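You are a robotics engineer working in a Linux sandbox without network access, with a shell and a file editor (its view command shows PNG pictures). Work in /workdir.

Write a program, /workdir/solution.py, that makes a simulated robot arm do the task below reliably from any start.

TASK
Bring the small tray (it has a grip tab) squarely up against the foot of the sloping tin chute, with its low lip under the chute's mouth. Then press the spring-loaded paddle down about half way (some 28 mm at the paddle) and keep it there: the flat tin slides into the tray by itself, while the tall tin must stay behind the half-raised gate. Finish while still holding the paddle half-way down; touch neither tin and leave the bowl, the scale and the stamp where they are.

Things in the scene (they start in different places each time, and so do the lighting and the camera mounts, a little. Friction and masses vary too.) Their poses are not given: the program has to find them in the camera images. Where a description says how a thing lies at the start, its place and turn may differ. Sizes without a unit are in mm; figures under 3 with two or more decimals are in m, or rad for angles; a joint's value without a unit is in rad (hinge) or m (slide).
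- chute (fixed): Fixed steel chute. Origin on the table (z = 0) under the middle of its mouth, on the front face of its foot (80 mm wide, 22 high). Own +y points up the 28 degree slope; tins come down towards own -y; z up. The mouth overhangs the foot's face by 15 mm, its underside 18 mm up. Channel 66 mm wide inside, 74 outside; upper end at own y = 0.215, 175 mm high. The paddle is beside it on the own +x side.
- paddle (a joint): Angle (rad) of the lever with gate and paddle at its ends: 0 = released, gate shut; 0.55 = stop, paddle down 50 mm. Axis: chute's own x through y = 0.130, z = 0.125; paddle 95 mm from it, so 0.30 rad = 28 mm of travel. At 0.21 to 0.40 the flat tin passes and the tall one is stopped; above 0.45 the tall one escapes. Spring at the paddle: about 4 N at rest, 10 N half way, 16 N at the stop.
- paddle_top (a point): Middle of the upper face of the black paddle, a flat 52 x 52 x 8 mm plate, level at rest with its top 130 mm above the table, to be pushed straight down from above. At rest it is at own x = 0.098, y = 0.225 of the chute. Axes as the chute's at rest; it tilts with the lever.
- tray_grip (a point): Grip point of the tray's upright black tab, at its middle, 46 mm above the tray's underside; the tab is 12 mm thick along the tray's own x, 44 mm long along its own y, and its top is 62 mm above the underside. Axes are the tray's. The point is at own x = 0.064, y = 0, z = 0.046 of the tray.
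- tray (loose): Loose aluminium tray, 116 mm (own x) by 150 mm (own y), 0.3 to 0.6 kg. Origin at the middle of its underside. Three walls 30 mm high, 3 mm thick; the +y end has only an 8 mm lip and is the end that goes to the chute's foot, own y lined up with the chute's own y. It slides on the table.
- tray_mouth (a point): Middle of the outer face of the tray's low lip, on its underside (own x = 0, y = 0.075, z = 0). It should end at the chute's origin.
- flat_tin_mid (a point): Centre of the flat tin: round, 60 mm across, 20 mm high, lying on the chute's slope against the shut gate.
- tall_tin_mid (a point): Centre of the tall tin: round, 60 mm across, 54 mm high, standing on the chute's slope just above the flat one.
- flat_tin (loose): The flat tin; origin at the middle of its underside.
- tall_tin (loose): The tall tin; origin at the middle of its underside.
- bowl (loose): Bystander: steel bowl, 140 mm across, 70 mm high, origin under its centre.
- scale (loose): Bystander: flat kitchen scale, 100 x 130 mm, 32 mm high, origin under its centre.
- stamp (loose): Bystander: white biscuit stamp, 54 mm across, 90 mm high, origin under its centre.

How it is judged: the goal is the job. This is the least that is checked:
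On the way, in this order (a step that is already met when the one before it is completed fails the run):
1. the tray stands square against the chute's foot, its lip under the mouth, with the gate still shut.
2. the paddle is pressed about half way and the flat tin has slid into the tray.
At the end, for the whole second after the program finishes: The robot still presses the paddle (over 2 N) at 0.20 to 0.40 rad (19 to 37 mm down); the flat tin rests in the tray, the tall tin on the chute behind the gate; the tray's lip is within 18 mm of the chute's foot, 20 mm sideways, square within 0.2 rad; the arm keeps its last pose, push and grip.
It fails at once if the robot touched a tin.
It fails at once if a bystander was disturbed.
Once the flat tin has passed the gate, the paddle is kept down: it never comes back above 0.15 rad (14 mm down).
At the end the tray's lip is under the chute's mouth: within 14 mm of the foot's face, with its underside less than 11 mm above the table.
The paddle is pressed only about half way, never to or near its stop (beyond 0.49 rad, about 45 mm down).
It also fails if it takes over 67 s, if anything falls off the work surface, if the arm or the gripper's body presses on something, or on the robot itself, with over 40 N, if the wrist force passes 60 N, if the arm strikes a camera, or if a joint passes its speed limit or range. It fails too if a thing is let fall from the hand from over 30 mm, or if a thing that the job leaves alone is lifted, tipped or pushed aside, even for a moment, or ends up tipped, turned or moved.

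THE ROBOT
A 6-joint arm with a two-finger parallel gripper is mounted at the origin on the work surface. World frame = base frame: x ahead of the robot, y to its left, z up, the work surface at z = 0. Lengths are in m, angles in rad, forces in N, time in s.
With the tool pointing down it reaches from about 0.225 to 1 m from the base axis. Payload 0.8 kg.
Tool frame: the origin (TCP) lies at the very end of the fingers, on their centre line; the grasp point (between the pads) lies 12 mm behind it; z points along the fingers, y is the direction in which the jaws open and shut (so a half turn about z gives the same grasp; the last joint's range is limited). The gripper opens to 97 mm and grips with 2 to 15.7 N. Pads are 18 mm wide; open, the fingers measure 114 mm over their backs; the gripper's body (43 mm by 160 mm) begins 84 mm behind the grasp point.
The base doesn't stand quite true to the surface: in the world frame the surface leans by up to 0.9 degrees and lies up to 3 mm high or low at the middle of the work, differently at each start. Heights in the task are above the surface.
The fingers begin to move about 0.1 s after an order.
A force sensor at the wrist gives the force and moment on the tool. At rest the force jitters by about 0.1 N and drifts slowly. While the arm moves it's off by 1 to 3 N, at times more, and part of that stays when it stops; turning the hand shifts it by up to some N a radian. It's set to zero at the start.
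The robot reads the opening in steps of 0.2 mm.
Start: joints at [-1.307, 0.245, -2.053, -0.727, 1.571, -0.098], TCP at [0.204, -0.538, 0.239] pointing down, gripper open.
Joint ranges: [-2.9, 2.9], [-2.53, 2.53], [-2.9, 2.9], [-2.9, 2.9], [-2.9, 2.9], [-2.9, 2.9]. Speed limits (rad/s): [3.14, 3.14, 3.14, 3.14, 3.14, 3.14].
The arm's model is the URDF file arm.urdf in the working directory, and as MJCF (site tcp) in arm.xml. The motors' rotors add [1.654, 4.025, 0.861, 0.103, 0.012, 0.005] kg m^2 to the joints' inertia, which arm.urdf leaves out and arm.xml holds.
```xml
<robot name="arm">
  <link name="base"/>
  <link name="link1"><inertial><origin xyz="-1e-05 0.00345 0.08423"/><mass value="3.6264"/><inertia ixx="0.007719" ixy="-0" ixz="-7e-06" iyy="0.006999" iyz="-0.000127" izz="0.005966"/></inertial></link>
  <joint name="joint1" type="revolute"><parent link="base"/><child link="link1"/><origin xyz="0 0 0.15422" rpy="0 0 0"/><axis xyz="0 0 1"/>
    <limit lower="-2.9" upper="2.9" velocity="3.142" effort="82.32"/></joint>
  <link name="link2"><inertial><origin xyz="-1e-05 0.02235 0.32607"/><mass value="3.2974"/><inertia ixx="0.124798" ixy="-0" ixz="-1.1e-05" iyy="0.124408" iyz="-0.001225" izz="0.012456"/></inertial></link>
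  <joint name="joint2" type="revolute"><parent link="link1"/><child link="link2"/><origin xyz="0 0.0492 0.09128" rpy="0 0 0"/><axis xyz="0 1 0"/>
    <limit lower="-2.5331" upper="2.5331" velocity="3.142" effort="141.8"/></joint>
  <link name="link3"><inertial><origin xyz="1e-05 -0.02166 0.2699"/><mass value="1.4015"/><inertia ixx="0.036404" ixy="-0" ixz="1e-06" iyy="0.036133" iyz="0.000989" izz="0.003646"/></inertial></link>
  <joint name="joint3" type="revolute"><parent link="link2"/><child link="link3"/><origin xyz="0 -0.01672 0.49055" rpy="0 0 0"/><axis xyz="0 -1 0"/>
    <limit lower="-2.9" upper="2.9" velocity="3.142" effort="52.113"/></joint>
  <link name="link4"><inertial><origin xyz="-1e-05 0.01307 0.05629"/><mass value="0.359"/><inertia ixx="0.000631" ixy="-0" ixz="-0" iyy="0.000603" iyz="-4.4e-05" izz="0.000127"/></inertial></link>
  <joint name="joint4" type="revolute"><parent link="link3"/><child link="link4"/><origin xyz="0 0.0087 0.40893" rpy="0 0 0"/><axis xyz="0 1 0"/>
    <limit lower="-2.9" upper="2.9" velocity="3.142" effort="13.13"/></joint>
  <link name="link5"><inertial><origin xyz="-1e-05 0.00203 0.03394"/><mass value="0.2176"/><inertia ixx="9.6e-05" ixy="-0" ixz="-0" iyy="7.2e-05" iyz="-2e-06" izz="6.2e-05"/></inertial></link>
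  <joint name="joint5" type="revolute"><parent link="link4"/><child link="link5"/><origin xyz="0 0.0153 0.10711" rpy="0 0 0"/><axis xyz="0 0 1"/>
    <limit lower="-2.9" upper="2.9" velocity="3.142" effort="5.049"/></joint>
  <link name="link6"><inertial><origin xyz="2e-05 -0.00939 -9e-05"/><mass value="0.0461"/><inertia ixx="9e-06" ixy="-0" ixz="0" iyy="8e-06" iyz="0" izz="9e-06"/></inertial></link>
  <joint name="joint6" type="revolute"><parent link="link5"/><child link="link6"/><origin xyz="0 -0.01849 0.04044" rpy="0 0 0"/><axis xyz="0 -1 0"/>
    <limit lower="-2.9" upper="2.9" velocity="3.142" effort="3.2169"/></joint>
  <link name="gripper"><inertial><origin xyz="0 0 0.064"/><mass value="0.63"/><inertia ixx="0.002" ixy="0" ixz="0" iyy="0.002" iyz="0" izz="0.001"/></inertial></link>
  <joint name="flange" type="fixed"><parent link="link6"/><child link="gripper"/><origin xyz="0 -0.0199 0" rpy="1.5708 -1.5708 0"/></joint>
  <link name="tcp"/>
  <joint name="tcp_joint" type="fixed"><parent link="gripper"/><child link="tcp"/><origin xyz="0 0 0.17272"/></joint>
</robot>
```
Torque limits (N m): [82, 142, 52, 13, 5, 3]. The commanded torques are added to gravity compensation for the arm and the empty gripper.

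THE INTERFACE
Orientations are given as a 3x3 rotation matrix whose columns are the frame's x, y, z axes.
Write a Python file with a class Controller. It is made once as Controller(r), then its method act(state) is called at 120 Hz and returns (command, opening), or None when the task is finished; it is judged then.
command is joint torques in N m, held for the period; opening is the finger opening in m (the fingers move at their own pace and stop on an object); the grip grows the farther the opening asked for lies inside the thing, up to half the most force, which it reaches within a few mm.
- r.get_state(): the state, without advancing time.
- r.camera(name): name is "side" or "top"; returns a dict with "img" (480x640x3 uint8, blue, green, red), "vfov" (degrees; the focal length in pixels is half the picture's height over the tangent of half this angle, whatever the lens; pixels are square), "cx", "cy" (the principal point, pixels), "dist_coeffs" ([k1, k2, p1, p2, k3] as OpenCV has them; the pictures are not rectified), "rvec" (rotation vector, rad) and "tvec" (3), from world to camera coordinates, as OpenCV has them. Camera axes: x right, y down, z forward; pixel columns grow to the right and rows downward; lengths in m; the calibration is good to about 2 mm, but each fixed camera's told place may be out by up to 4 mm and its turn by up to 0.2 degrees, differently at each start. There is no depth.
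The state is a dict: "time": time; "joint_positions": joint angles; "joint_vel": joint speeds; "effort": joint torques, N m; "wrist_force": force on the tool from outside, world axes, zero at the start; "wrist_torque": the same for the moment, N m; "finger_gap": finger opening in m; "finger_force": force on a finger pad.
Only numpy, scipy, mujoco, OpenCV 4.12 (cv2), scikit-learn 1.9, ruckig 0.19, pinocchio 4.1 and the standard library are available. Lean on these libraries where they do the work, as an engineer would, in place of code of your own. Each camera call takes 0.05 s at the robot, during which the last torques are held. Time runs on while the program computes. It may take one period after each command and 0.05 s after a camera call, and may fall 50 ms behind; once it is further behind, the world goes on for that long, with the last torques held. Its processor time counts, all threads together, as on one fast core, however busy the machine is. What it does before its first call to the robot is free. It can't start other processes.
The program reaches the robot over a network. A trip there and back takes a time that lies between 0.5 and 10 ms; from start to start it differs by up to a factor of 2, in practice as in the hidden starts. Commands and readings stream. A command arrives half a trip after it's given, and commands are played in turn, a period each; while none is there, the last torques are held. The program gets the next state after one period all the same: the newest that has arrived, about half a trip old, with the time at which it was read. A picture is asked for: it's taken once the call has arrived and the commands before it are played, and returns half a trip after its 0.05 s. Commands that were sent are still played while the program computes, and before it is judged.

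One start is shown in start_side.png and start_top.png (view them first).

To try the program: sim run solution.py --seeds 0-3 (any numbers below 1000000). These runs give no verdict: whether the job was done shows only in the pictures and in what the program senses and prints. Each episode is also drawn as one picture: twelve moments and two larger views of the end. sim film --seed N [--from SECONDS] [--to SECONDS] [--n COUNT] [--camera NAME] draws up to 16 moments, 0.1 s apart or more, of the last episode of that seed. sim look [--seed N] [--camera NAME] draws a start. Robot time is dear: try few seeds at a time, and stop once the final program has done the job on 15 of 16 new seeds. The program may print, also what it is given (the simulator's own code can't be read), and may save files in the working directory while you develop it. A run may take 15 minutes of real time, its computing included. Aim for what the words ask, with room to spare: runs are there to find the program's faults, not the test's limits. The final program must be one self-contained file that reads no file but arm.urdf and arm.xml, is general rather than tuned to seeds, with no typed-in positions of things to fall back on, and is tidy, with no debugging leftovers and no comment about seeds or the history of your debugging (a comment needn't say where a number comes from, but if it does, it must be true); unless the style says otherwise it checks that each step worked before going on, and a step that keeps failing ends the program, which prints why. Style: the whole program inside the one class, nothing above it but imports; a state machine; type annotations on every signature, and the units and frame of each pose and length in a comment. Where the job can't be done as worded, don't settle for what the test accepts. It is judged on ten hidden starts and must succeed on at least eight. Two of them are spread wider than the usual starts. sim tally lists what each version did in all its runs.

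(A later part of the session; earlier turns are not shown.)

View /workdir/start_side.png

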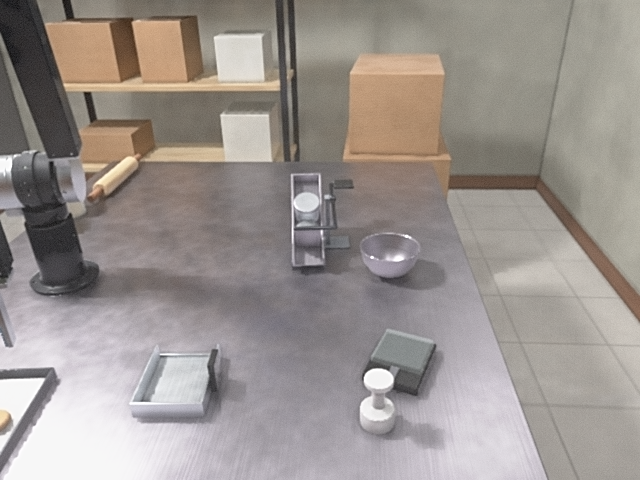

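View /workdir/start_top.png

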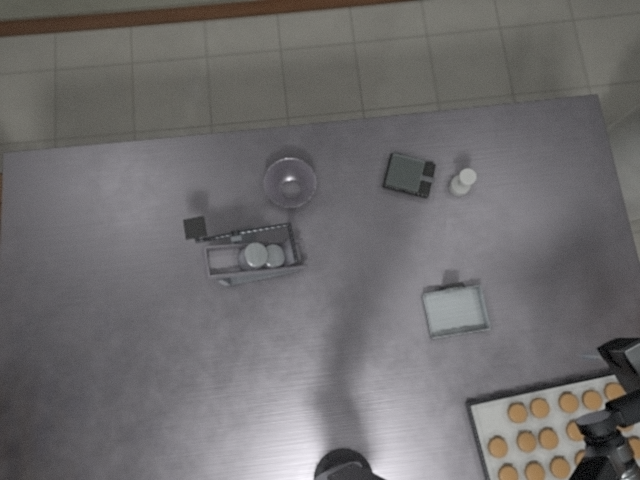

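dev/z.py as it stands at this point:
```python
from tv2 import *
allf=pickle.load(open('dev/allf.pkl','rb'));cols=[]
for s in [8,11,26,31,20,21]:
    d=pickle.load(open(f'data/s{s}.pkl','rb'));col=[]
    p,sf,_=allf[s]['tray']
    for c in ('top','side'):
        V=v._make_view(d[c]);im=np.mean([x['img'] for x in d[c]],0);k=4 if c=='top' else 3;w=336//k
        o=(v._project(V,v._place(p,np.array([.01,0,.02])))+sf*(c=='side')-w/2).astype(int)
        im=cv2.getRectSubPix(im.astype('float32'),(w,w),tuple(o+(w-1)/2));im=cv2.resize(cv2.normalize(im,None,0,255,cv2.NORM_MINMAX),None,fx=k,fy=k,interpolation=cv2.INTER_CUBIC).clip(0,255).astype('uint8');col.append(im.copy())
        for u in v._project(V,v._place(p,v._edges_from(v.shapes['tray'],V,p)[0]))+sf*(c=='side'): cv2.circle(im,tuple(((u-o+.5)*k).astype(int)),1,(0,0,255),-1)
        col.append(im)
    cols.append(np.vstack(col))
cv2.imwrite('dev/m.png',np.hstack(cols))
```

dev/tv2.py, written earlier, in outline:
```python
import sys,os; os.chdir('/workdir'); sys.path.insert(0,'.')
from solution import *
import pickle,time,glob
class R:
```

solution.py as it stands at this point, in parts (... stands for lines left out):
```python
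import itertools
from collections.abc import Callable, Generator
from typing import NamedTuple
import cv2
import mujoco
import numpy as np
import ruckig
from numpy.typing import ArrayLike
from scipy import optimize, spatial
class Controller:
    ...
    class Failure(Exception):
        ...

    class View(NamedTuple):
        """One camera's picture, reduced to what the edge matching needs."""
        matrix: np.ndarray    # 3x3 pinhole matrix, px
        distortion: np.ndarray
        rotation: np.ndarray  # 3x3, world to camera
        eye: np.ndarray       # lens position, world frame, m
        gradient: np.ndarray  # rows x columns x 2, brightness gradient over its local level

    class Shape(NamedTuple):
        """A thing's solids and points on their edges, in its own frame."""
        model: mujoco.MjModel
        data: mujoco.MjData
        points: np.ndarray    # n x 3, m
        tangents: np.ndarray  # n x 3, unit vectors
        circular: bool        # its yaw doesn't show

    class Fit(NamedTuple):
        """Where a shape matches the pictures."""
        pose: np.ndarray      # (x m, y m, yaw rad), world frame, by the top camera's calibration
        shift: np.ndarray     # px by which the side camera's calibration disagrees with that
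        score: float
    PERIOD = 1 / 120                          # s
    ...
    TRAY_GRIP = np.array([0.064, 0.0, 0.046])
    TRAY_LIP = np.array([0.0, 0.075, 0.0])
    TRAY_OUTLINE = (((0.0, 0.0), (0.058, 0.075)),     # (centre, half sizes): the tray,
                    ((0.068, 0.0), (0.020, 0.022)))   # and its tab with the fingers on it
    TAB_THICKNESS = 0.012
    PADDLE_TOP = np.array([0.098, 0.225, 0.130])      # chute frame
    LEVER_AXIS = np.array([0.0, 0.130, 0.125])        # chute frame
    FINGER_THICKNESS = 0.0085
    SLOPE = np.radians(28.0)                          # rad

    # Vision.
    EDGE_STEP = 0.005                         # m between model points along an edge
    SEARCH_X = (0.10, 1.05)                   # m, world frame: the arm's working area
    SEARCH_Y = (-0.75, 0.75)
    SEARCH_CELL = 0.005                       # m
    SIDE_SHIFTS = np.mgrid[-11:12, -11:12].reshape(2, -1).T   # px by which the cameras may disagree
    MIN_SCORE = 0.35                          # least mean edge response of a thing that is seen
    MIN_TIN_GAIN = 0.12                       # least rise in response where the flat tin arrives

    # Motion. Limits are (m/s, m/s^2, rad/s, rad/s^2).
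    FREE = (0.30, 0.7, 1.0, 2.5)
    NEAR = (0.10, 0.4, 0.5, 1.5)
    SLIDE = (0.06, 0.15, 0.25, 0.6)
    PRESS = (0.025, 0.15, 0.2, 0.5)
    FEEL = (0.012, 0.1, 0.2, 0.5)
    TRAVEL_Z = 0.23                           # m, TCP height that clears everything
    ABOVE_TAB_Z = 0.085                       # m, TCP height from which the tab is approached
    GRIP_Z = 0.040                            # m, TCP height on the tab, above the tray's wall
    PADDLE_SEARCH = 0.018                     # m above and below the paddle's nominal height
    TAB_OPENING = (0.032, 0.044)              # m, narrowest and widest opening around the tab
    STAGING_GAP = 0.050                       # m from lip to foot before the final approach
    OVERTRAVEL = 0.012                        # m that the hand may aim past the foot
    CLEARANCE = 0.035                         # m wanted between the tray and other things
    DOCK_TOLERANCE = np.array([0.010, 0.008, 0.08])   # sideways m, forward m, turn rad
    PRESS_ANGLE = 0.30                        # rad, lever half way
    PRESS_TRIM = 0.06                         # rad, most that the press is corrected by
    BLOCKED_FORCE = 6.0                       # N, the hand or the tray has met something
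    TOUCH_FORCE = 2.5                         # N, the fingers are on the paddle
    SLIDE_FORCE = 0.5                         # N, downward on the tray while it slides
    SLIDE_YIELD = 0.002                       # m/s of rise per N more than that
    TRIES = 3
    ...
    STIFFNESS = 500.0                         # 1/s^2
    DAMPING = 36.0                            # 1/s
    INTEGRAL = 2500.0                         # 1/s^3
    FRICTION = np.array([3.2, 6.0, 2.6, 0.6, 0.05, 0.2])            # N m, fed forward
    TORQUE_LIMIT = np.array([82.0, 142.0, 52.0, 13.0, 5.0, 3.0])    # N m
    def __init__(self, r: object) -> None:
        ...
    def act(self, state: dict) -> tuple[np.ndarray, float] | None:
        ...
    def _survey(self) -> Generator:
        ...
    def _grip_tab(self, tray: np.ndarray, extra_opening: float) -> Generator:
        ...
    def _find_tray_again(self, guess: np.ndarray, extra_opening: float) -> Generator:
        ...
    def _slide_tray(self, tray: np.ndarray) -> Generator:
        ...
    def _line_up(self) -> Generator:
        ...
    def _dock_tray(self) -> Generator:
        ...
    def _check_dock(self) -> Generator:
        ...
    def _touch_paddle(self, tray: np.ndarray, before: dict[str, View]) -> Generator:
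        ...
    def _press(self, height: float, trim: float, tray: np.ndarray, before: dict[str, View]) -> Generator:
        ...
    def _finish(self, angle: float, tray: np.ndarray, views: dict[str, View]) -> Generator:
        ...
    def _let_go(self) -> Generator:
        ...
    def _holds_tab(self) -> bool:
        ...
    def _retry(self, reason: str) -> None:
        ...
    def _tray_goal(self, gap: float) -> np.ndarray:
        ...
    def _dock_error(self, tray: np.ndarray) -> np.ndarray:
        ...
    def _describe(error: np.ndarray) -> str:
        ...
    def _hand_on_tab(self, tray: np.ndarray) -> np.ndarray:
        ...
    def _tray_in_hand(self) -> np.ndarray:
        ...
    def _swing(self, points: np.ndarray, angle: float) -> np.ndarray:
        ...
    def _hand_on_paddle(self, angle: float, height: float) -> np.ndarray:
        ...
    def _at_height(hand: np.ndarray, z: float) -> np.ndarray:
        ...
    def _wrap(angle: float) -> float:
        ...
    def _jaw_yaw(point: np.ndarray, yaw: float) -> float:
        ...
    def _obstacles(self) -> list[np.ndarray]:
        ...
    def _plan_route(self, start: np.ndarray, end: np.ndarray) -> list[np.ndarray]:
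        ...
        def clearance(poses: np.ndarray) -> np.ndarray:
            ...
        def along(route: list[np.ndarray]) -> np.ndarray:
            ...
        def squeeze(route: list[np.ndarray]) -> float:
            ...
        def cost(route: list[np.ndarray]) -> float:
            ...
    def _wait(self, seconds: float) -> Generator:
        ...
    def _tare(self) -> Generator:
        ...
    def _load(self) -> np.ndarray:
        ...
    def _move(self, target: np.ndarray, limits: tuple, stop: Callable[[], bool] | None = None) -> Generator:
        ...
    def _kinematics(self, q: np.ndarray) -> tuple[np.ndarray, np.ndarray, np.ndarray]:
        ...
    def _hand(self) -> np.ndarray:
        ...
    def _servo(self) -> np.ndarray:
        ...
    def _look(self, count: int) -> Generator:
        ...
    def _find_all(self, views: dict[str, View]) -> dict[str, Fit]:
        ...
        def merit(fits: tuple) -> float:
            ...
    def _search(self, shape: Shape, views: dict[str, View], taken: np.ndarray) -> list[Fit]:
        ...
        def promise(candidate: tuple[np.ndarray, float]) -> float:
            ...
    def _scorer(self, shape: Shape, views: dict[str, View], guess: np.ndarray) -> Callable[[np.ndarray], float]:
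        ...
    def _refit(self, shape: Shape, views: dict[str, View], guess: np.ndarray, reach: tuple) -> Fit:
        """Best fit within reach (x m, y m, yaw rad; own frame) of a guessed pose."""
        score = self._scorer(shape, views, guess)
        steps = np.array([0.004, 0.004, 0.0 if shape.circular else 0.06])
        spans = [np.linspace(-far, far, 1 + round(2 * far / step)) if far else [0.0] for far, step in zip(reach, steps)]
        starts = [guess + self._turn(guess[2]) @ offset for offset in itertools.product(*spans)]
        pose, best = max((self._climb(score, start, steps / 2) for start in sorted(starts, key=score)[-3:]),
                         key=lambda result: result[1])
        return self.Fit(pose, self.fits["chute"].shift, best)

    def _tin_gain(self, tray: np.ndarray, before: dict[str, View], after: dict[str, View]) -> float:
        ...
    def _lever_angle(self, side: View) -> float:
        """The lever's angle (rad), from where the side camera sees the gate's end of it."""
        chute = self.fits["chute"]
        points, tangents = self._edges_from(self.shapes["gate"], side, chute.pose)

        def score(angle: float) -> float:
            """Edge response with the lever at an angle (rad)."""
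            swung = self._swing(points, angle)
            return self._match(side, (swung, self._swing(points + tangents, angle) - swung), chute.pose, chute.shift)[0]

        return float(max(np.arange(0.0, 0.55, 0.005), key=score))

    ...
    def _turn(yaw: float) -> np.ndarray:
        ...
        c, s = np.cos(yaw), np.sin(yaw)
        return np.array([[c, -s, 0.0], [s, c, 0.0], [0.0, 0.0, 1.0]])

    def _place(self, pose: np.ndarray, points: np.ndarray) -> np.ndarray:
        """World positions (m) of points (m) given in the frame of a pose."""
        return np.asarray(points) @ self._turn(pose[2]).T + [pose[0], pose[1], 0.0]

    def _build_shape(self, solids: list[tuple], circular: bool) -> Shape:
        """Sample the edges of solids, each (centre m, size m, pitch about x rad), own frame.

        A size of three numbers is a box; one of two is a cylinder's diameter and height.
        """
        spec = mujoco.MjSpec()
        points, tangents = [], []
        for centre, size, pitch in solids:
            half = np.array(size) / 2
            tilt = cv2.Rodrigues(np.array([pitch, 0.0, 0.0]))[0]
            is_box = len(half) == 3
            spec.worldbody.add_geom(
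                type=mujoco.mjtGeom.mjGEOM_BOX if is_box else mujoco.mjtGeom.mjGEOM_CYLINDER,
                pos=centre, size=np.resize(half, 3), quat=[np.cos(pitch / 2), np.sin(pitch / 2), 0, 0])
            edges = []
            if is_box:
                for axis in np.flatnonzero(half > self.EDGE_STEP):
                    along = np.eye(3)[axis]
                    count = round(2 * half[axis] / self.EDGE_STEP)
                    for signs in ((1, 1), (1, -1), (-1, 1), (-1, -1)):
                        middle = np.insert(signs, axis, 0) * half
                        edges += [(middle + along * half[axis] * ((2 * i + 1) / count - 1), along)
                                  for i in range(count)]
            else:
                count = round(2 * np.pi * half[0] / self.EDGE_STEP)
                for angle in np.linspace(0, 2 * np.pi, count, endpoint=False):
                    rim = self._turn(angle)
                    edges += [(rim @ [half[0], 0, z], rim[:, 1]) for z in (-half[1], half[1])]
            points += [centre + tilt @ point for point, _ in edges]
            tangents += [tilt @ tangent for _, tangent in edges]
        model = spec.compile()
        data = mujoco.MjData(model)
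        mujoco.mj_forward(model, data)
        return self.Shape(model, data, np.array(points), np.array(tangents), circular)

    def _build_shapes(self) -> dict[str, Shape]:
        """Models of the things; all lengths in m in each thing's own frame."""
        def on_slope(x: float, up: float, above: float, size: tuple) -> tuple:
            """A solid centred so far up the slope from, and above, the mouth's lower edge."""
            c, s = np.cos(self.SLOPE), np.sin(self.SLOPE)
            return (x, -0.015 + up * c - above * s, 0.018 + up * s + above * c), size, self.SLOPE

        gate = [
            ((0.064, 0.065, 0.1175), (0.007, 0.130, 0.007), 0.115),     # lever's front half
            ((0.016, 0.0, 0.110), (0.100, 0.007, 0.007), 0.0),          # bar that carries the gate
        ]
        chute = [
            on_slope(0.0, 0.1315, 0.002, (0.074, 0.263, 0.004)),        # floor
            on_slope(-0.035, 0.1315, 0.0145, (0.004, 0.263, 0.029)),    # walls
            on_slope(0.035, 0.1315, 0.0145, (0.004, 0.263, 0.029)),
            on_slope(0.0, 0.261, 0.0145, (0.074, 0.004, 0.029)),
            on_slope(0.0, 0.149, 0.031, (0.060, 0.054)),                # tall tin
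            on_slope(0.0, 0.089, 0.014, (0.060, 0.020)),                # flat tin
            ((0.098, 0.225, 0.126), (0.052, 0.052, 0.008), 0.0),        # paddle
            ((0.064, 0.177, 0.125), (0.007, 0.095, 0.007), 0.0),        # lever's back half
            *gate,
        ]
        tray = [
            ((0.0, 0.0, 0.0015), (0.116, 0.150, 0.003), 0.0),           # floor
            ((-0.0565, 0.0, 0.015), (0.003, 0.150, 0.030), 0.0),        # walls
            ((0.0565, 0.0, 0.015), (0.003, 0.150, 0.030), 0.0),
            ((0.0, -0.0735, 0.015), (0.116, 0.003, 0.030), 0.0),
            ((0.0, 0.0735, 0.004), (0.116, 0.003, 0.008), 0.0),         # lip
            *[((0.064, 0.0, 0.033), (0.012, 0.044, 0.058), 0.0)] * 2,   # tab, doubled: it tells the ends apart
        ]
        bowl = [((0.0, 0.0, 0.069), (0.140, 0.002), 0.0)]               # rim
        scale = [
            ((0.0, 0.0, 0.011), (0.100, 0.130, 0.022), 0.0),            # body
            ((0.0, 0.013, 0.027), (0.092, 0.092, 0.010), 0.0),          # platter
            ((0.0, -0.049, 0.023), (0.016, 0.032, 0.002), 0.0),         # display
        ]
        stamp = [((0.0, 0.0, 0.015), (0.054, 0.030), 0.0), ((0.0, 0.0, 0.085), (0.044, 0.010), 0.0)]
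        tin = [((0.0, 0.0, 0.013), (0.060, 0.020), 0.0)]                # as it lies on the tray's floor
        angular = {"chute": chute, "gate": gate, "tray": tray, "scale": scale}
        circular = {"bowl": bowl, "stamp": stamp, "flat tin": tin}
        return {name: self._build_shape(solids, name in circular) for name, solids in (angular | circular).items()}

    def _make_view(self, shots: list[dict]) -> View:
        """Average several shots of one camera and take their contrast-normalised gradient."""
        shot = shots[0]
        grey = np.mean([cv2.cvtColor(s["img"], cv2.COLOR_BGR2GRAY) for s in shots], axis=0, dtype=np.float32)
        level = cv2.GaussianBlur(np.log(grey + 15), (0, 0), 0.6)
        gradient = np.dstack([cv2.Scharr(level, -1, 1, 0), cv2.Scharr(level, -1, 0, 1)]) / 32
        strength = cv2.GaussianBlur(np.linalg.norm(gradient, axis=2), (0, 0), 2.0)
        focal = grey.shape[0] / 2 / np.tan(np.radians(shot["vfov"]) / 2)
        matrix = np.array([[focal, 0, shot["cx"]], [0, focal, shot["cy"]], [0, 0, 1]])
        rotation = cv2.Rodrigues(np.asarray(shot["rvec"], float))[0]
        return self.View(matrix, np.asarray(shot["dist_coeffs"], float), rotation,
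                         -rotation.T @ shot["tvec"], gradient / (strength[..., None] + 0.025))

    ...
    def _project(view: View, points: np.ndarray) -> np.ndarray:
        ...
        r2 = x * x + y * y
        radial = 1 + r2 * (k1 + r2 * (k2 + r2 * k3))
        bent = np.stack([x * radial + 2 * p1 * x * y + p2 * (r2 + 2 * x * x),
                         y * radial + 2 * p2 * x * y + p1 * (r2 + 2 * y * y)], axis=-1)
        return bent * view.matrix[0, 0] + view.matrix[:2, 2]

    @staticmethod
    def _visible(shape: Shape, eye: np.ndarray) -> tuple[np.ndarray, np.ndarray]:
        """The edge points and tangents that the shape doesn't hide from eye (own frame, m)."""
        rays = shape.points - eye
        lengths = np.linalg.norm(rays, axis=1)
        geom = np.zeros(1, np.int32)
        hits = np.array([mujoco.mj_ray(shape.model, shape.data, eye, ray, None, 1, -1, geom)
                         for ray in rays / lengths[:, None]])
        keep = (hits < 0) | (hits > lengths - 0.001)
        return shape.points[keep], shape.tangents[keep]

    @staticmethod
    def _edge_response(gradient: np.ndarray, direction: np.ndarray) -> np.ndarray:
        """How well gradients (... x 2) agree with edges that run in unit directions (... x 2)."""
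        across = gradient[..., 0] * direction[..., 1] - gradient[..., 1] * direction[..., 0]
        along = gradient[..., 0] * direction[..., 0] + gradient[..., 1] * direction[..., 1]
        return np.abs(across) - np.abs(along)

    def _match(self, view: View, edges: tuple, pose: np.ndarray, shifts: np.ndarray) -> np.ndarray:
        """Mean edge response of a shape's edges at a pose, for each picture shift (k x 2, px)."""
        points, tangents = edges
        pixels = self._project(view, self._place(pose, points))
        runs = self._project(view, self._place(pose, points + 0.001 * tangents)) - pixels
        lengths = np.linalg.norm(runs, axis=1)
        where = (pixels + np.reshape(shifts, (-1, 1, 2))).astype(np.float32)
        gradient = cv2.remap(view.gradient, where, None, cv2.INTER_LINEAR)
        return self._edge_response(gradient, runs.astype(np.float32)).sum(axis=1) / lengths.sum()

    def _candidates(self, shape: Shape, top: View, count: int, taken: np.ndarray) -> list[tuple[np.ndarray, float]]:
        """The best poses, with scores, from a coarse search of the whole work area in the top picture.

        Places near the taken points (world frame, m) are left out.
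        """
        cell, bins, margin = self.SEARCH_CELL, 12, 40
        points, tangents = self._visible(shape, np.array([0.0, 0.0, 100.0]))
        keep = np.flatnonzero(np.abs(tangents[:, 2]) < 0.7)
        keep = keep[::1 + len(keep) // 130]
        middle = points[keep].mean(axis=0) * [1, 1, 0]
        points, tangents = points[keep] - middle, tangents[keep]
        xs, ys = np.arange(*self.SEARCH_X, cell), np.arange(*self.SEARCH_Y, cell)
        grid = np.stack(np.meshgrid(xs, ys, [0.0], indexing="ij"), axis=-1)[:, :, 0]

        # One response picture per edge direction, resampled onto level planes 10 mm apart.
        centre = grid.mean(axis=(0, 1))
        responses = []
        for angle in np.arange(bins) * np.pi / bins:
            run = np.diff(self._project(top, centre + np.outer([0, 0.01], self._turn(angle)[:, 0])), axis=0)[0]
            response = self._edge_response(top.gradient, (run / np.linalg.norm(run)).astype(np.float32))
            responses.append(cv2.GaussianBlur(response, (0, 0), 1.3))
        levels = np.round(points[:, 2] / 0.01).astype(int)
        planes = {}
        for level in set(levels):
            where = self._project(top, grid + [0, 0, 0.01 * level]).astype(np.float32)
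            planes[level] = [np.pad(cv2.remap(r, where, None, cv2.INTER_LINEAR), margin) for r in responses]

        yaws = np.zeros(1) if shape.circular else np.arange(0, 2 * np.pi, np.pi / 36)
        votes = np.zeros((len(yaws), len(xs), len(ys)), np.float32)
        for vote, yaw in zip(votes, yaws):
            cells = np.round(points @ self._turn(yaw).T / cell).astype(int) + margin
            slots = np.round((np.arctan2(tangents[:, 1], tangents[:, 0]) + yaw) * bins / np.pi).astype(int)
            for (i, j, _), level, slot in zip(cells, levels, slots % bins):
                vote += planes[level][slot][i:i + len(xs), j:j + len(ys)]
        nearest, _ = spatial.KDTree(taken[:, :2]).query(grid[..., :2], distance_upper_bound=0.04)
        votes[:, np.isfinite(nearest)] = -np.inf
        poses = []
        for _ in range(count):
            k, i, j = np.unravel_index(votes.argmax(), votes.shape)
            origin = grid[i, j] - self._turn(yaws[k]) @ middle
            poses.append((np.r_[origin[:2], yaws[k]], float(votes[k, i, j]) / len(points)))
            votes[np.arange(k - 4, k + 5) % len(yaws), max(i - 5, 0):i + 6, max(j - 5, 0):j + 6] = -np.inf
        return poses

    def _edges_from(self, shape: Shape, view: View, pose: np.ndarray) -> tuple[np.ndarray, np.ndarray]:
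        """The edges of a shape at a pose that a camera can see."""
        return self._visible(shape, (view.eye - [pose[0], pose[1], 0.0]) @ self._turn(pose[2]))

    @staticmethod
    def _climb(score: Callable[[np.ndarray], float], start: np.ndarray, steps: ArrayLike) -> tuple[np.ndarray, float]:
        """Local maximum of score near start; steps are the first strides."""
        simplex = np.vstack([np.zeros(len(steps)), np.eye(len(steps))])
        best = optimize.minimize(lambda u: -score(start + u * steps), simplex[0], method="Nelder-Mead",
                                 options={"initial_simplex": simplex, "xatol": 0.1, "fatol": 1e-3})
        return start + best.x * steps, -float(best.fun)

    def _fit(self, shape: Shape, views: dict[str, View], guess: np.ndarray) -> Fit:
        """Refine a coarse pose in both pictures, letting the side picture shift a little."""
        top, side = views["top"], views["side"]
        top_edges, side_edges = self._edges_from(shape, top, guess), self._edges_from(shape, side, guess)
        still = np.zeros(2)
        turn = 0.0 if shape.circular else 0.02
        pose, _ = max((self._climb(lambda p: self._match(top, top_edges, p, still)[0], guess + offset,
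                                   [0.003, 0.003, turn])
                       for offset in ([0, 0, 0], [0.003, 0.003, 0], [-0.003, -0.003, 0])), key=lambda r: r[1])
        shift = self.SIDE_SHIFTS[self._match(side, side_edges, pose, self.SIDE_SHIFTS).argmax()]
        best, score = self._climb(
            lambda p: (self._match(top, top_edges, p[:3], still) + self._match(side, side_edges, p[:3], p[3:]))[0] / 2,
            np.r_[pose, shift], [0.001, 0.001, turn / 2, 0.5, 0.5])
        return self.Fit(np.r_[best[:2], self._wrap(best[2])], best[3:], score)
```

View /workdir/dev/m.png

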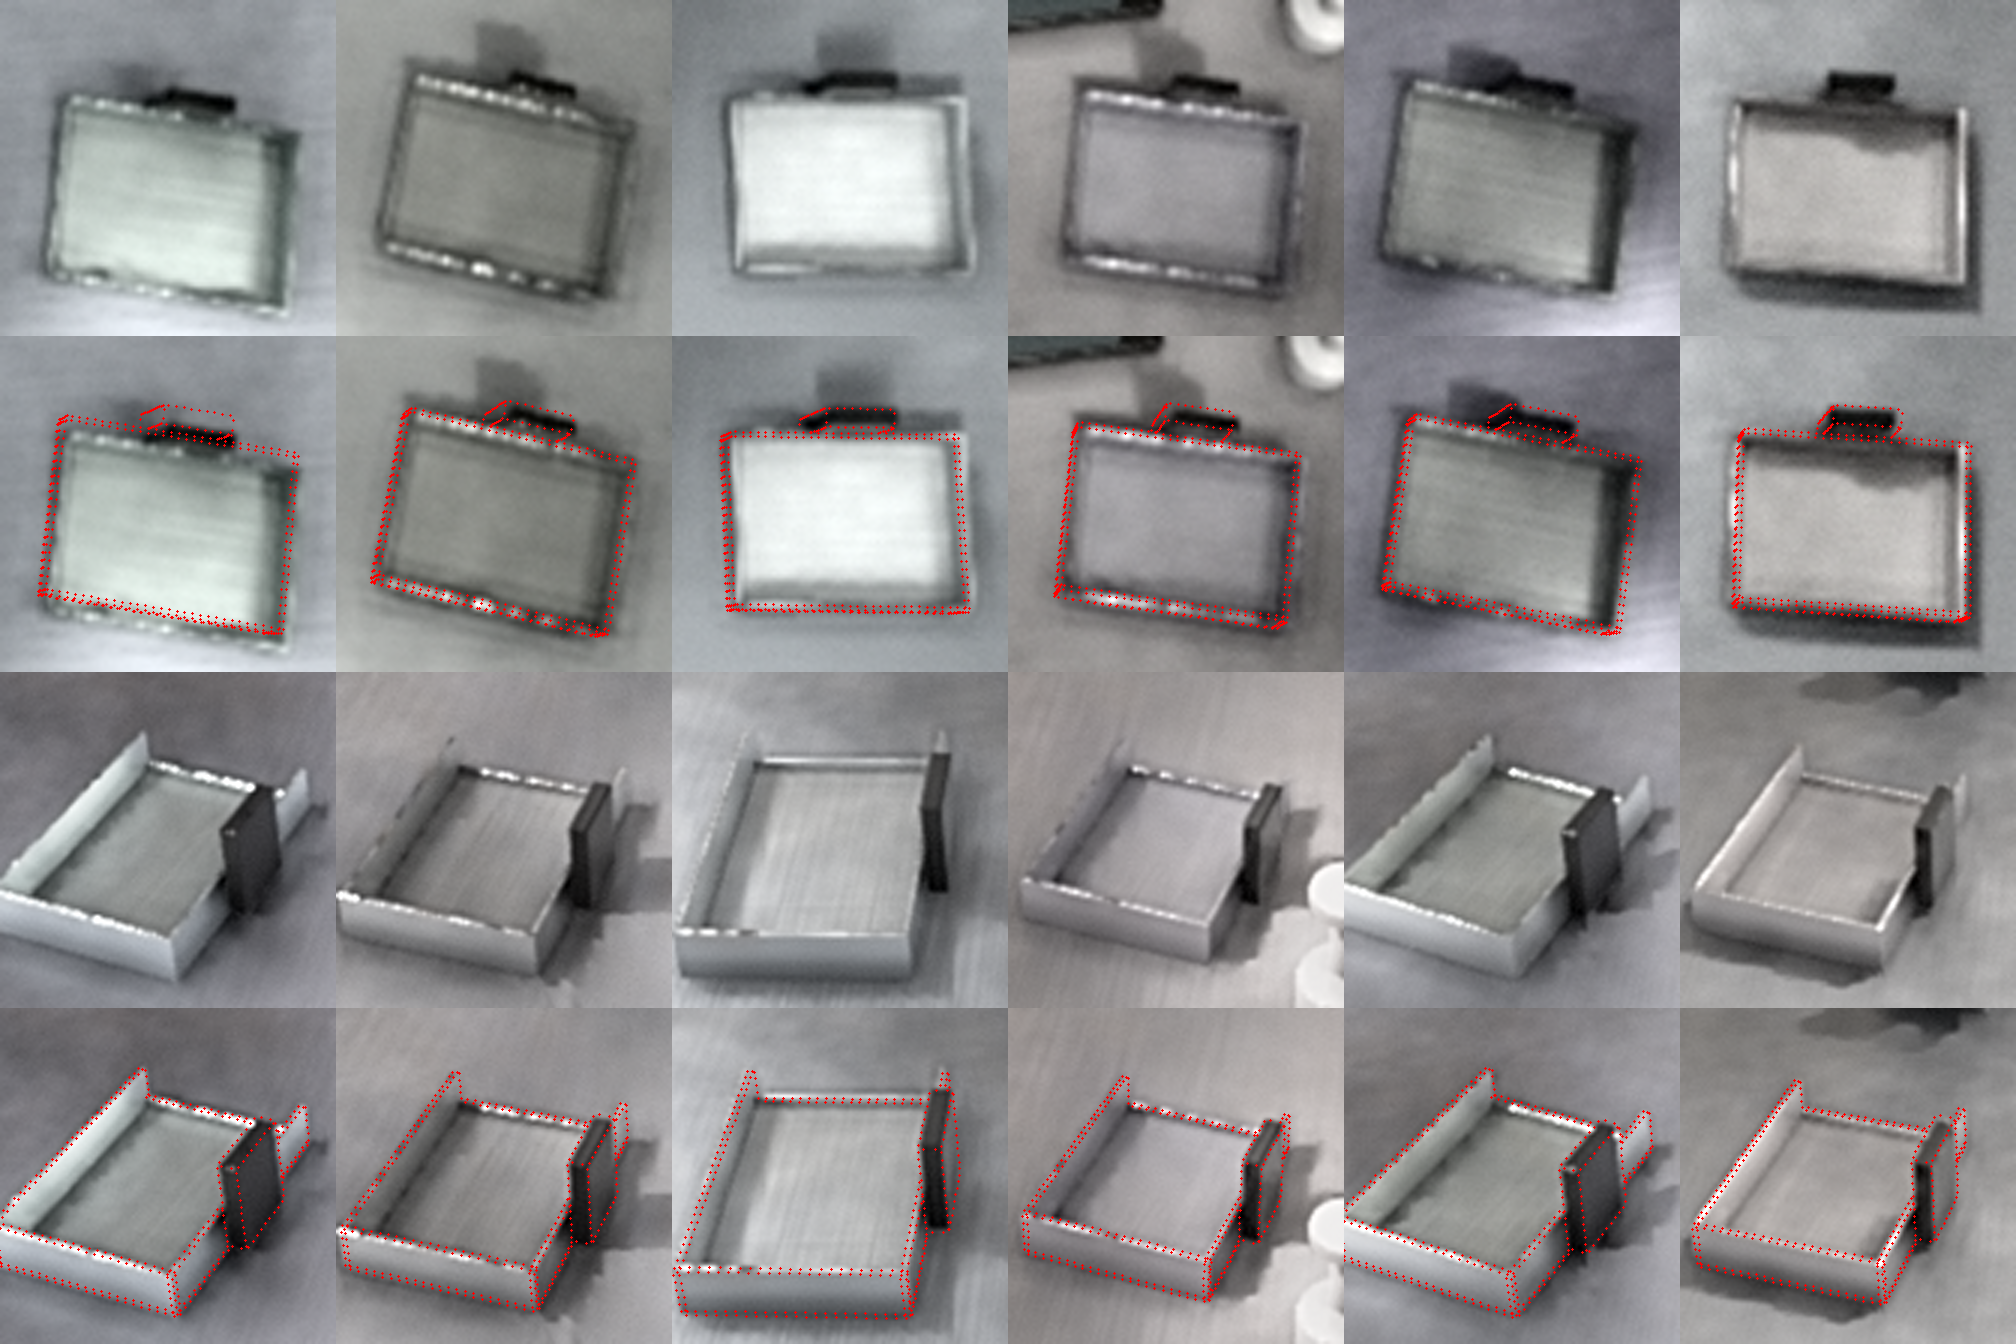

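```bash
cd /workdir; python - <<'E'
s=open('solution.py').read()
def rep(a,b):
    global s
    assert s.count(a)==1,a
    s=s.replace(a,b)
rep("over its local level\n","over its local level\n        darkness: np.ndarray  # rows x columns, -1 to 1, how much darker than the surroundings\n")
rep("        circular: bool  ","        black: np.ndarray     # k x 3, m, points in a part that looks dark; may be empty\n        circular: bool  ")
rep("solids: list[tuple], circular: bool)","solids: list[tuple], black: ArrayLike, circular: bool)")
rep("np.array(tangents), circular)","np.array(tangents), np.reshape(black, (-1, 3)), circular)")
rep("""        return {name: self._build_shape(solids, name in circular) for name, solids in (angular | circular).items()}""",
"""        black = {"tray": np.linspace((0.064, -0.020, 0.058), (0.064, 0.020, 0.058), 9)}   # top of the tab
        return {name: self._build_shape(solids, black.get(name, []), name in circular)
                for name, solids in (angular | circular).items()}""")
rep("""            *[((0.064, 0.0, 0.033), (0.012, 0.044, 0.058), 0.0)] * 2,   # tab, doubled: it tells the ends apart
""","""            ((0.064, 0.0, 0.031), (0.012, 0.044, 0.062), 0.0),          # tab
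""")
rep("        focal = grey","        darkness = np.tanh((cv2.GaussianBlur(level, (0, 0), 5.0) - level) / 0.4)\n        focal = grey")
rep("+ 0.025))","+ 0.025), darkness)")
rep('''eye: np.ndarray) -> tuple[np.ndarray, np.ndarray]:
        """The edge points and tangents that the shape doesn't hide from eye (own frame, m)."""''','''eye: np.ndarray) -> Shape:
        """The shape with only those edge points that it doesn't hide from eye (own frame, m)."""''')
rep("return shape.points[keep], shape.tangents[keep]","return shape._replace(points=shape.points[keep], tangents=shape.tangents[keep])")
i=s.index("    def _match(");j=s.index("    def _candidates")
s=s[:i]+'''    def _match(self, view: View, shape: Shape, pose: np.ndarray, shifts: np.ndarray) -> np.ndarray:
        """Score of a shape at a pose, for each picture shift (k x 2, px): mean edge response plus darkness."""
        def sample(picture: np.ndarray, pixels: np.ndarray) -> np.ndarray:
            """A picture's values at pixels, one row per shift."""
            where = (pixels + np.reshape(shifts, (-1, 1, 2))).astype(np.float32)
            return cv2.remap(picture, where, None, cv2.INTER_LINEAR)

        pixels = self._project(view, self._place(pose, shape.points))
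        runs = self._project(view, self._place(pose, shape.points + 0.001 * shape.tangents)) - pixels
        response = self._edge_response(sample(view.gradient, pixels), runs.astype(np.float32))
        score = response.sum(axis=1) / np.linalg.norm(runs, axis=1).sum()
        if len(shape.black):
            darkness = sample(view.darkness, self._project(view, self._place(pose, shape.black)))
            score += self.DARK_WEIGHT * (darkness.mean(axis=1) - 0.5)
        return score

'''+s[j:]
rep("    MIN_SCORE =","    DARK_WEIGHT = 0.4                         # of a black part's darkness, against the edges\n    MIN_SCORE =")
rep("# least mean edge response of a thing that is seen","# least score of a thing that is seen")
rep("        points, tangents = self._visible(shape, np.array([0.0, 0.0, 100.0]))\n","        from_above = self._visible(shape, np.array([0.0, 0.0, 100.0]))\n        points, tangents = from_above.points, from_above.tangents\n")
rep('''pose: np.ndarray) -> tuple[np.ndarray, np.ndarray]:
        """The edges of a shape at a pose that a camera can see."""''','''pose: np.ndarray) -> Shape:
        """The shape with only those edges that a camera can see when it is at a pose."""''')
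rep('''points, tangents = self._edges_from(self.shapes["gate"]''','''gate = self._edges_from(self.shapes["gate"]''')
rep('''            swung = self._swing(points, angle)
            return self._match(side, (swung, self._swing(points + tangents, angle) - swung), chute.pose, chute.shift)[0]
''','''            points = self._swing(gate.points, angle)
            tangents = self._swing(gate.points + gate.tangents, angle) - points
            return self._match(side, gate._replace(points=points, tangents=tangents), chute.pose, chute.shift)[0]
''')
rep('''        pose, _ = max((self._climb(lambda p: self._match(top, top_edges, p, still)[0], guess + offset,
                                   [0.003, 0.003, turn])
                       for offset in ([0, 0, 0], [0.003, 0.003, 0], [-0.003, -0.003, 0])), key=lambda r: r[1])
''','''        nudges = np.linspace(-0.009, 0.009, 7)
        starts = [guess + [dx, dy, 0.0] for dx, dy in itertools.product(nudges, nudges)]
        pose, _ = self._climb(lambda p: self._match(top, top_edges, p, still)[0], starts, [0.002, 0.002, turn])
''')
rep("np.r_[pose, shift], [0.001","[np.r_[pose, shift]], [0.001")
rep('''        pose, best = max((self._climb(score, start, steps / 2) for start in sorted(starts, key=score)[-3:]),
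                         key=lambda result: result[1])
''','''        pose, best = self._climb(score, starts, steps / 2)
''')
i=s.index("    def _climb(");j=s.index("    def _fit(")
s=s[:i]+'''    def _climb(score: Callable[[np.ndarray], float], starts: list, steps: ArrayLike) -> tuple[np.ndarray, float]:
        """The highest local maximum of score reached from the best three starts; steps are the first strides."""
        simplex = np.vstack([np.zeros(len(steps)), np.eye(len(steps))])
        peaks = []
        for start in sorted(starts, key=score)[-3:]:
            found = optimize.minimize(lambda u: -score(start + u * steps), simplex[0], method="Nelder-Mead",
                                      options={"initial_simplex": simplex, "xatol": 0.1, "fatol": 1e-3})
            peaks.append((start + found.x * steps, -float(found.fun)))
        return max(peaks, key=lambda peak: peak[1])

'''+s[j:]
open('solution.py','w').write(s)
E
OMP_NUM_THREADS=1 python dev/tv2.py | sed 's/bowl.*stamp/stamp/'; sed -i "s/p)\[0\]))+sf/p).points))+sf/" dev/z.py; python dev/z.py
cat > dev/t3.py <<'E'
from tv2 import *
log,shots,fits=pickle.load(open('data/run_1.129_1.996.pkl','rb'))
v.fits={n:v.Fit(*f) for n,f in fits.items()}
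V=lambda a,b:{c:v._make_view([x for _,n,x in shots[a:b] if n==c]) for c in('top','side')}
b,a=V(14,20),V(20,24);t=time.time()
for w in (b,a):
    f=v._refit(v.shapes['tray'],w,v._tray_goal(0),(.012,.012,.12)); print(v._dock_error(f.pose),f.score,v._lever_angle(w['side']))
print(v._tin_gain(f.pose,b,a),v._tin_gain(f.pose,V(14,16),V(16,20)),time.time()-t)
E
python dev/t3.py
```

View /workdir/dev/m.png

```text
0 4.5 chute [-2. -1.] 0.66 | tray [-0.  2.] 0.83 | stamp [-2.  1.] 0.82 | alt 0.48 1 0.0
1 3.8 chute [4. 2.] 0.66 | tray [2. 4.] 0.76 | stamp [3. 6.] 0.85 | alt 0.47 2 0.12
2 4.6 chute [-1.  1.] 0.74 | tray [-3.  2.] 0.88 | stamp [-1.  2.] 0.79 | alt 0.61 1 0.0
3 3.7 chute [1. 2.] 0.72 | tray [1. 4.] 0.76 | stamp [-1.  0.] 0.77 | alt 0.46 1 0.0
5 4.9 chute [0. 0.] 0.70 | tray [4. 4.] 0.78 | stamp [2. 3.] 0.82 | alt 0.56 1 0.0
7 5.4 chute [-2. -1.] 0.62 | tray [-1.  0.] 0.77 | stamp [-1.  1.] 0.85 | alt 0.54 1 0.0
8 3.6 chute [-0.  1.] 0.75 | tray [-1. -1.] 0.69 | stamp [-1.  1.] 0.75 | alt 0.44 1 0.0
11 3.3 chute [2. 0.] 0.59 | tray [2. 1.] 0.51 | stamp [ 3. -1.] 0.74 | alt 0.33 1 0.0
12 3.6 chute [-3. -0.] 0.79 | tray [-3. -1.] 0.87 | stamp [1. 2.] 0.57 | alt 0.60 1 0.0
13 3.9 chute [-2. -0.] 0.75 | tray [-4.  0.] 0.59 | stamp [-3.  0.] 0.77 | alt 0.45 1 0.0
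14 3.5 chute [0. 2.] 0.85 | tray [0. 4.] 0.71 | stamp [-3.  1.] 0.55 | alt 0.58 1 0.0
16 4.1 chute [-0.  0.] 0.77 | tray [-1. -3.] 0.82 | stamp [ 0. -4.] 0.88 | alt 0.49 1 0.0
20 3.7 chute [0. 2.] 0.76 | tray [-2. -0.] 0.56 | stamp [-1. -4.] 0.79 | alt 0.36 1 0.0
21 3.6 chute [-2.  2.] 0.68 | tray [-4.  0.] 0.60 | stamp [-4.  1.] 0.85 | alt 0.49 1 0.0
22 3.6 chute [-0. -0.] 0.74 | tray [-1. -1.] 0.66 | stamp [-1. -1.] 0.82 | alt 0.40 2 0.1
23 3.4 chute [-2. -1.] 0.71 | tray [-3. -2.] 0.77 | stamp [-3. -5.] 0.69 | alt 0.64 1 0.0
24 4.9 chute [0. 3.] 0.72 | tray [ 1. 10.] 0.72 | stamp [1. 8.] 0.86 | alt 0.48 1 0.0
25 4.5 chute [ 2. -2.] 0.70 | tray [ 2. -3.] 0.79 | stamp [ 2. -2.] 0.58 | alt 0.59 1 0.0
26 3.7 chute [1. 1.] 0.64 | tray [4. 2.] 0.62 | stamp [4. 1.] 0.90 | alt 0.34 1 0.0
27 4.8 chute [-2. -0.] 0.70 | tray [-1.  2.] 0.80 | stamp [-5. -0.] 0.66 | alt 0.51 1 0.0
28 3.5 chute [1. 0.] 0.76 | tray [1. 0.] 0.89 | stamp [-0. -0.] 0.67 | alt 0.61 1 0.0
29 3.3 chute [1. 0.] 0.70 | tray [ 0. -1.] 0.76 | stamp [-2. -3.] 0.76 | alt 0.47 1 0.0
30 3.4 chute [2. 1.] 0.78 | tray [5. 2.] 0.83 | stamp [7. 3.] 0.56 | alt 0.54 1 0.0
31 3.5 chute [-5.  1.] 0.69 | tray [-8.  5.] 0.58 | stamp [-7. -0.] 0.77 | alt 0.33 1 0.0
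32 3.6 chute [ 1. -1.] 0.73 | tray [1. 1.] 0.87 | stamp [ 1. -0.] 0.89 | alt 0.59 1 0.0
33 3.4 chute [-1.  1.] 0.59 | tray [-0.  2.] 0.67 | stamp [-1.  2.] 0.85 | alt 0.35 1 0.0
34 4.2 chute [ 2. -0.] 0.75 | tray [ 4. -0.] 0.74 | stamp [1. 1.] 0.68 | alt 0.49 1 0.0
35 4.3 chute [-3.  1.] 0.64 | tray [-1.  1.] 0.57 | stamp [-2.  3.] 0.83 | alt 0.42 1 0.0
36 4.0 chute [ 0. -3.] 0.66 | tray [ 1. -5.] 0.76 | stamp [-1. -4.] 0.72 | alt 0.55 1 0.0
37 4.6 chute [-1.  1.] 0.68 | tray [-3. -2.] 0.91 | stamp [-3. -4.] 0.73 | alt 0.44 1 0.0
38 4.5 chute [ 0. -1.] 0.75 | tray [ 0. -2.] 0.71 | stamp [-1. -5.] 0.64 | alt 0.53 1 0.0
39 4.6 chute [1. 1.] 0.79 | tray [7. 6.] 0.77 | stamp [1. 3.] 0.66 | alt 0.56 1 0.0
[ 0.00541499 -0.00309881  0.00900317] 0.6731439536642668 0.0
[ 0.00463655 -0.00393972  0.01747074] 0.5030539992418742 0.28
0.5393862706834744 0.024421676326425723 0.7431762218475342
```

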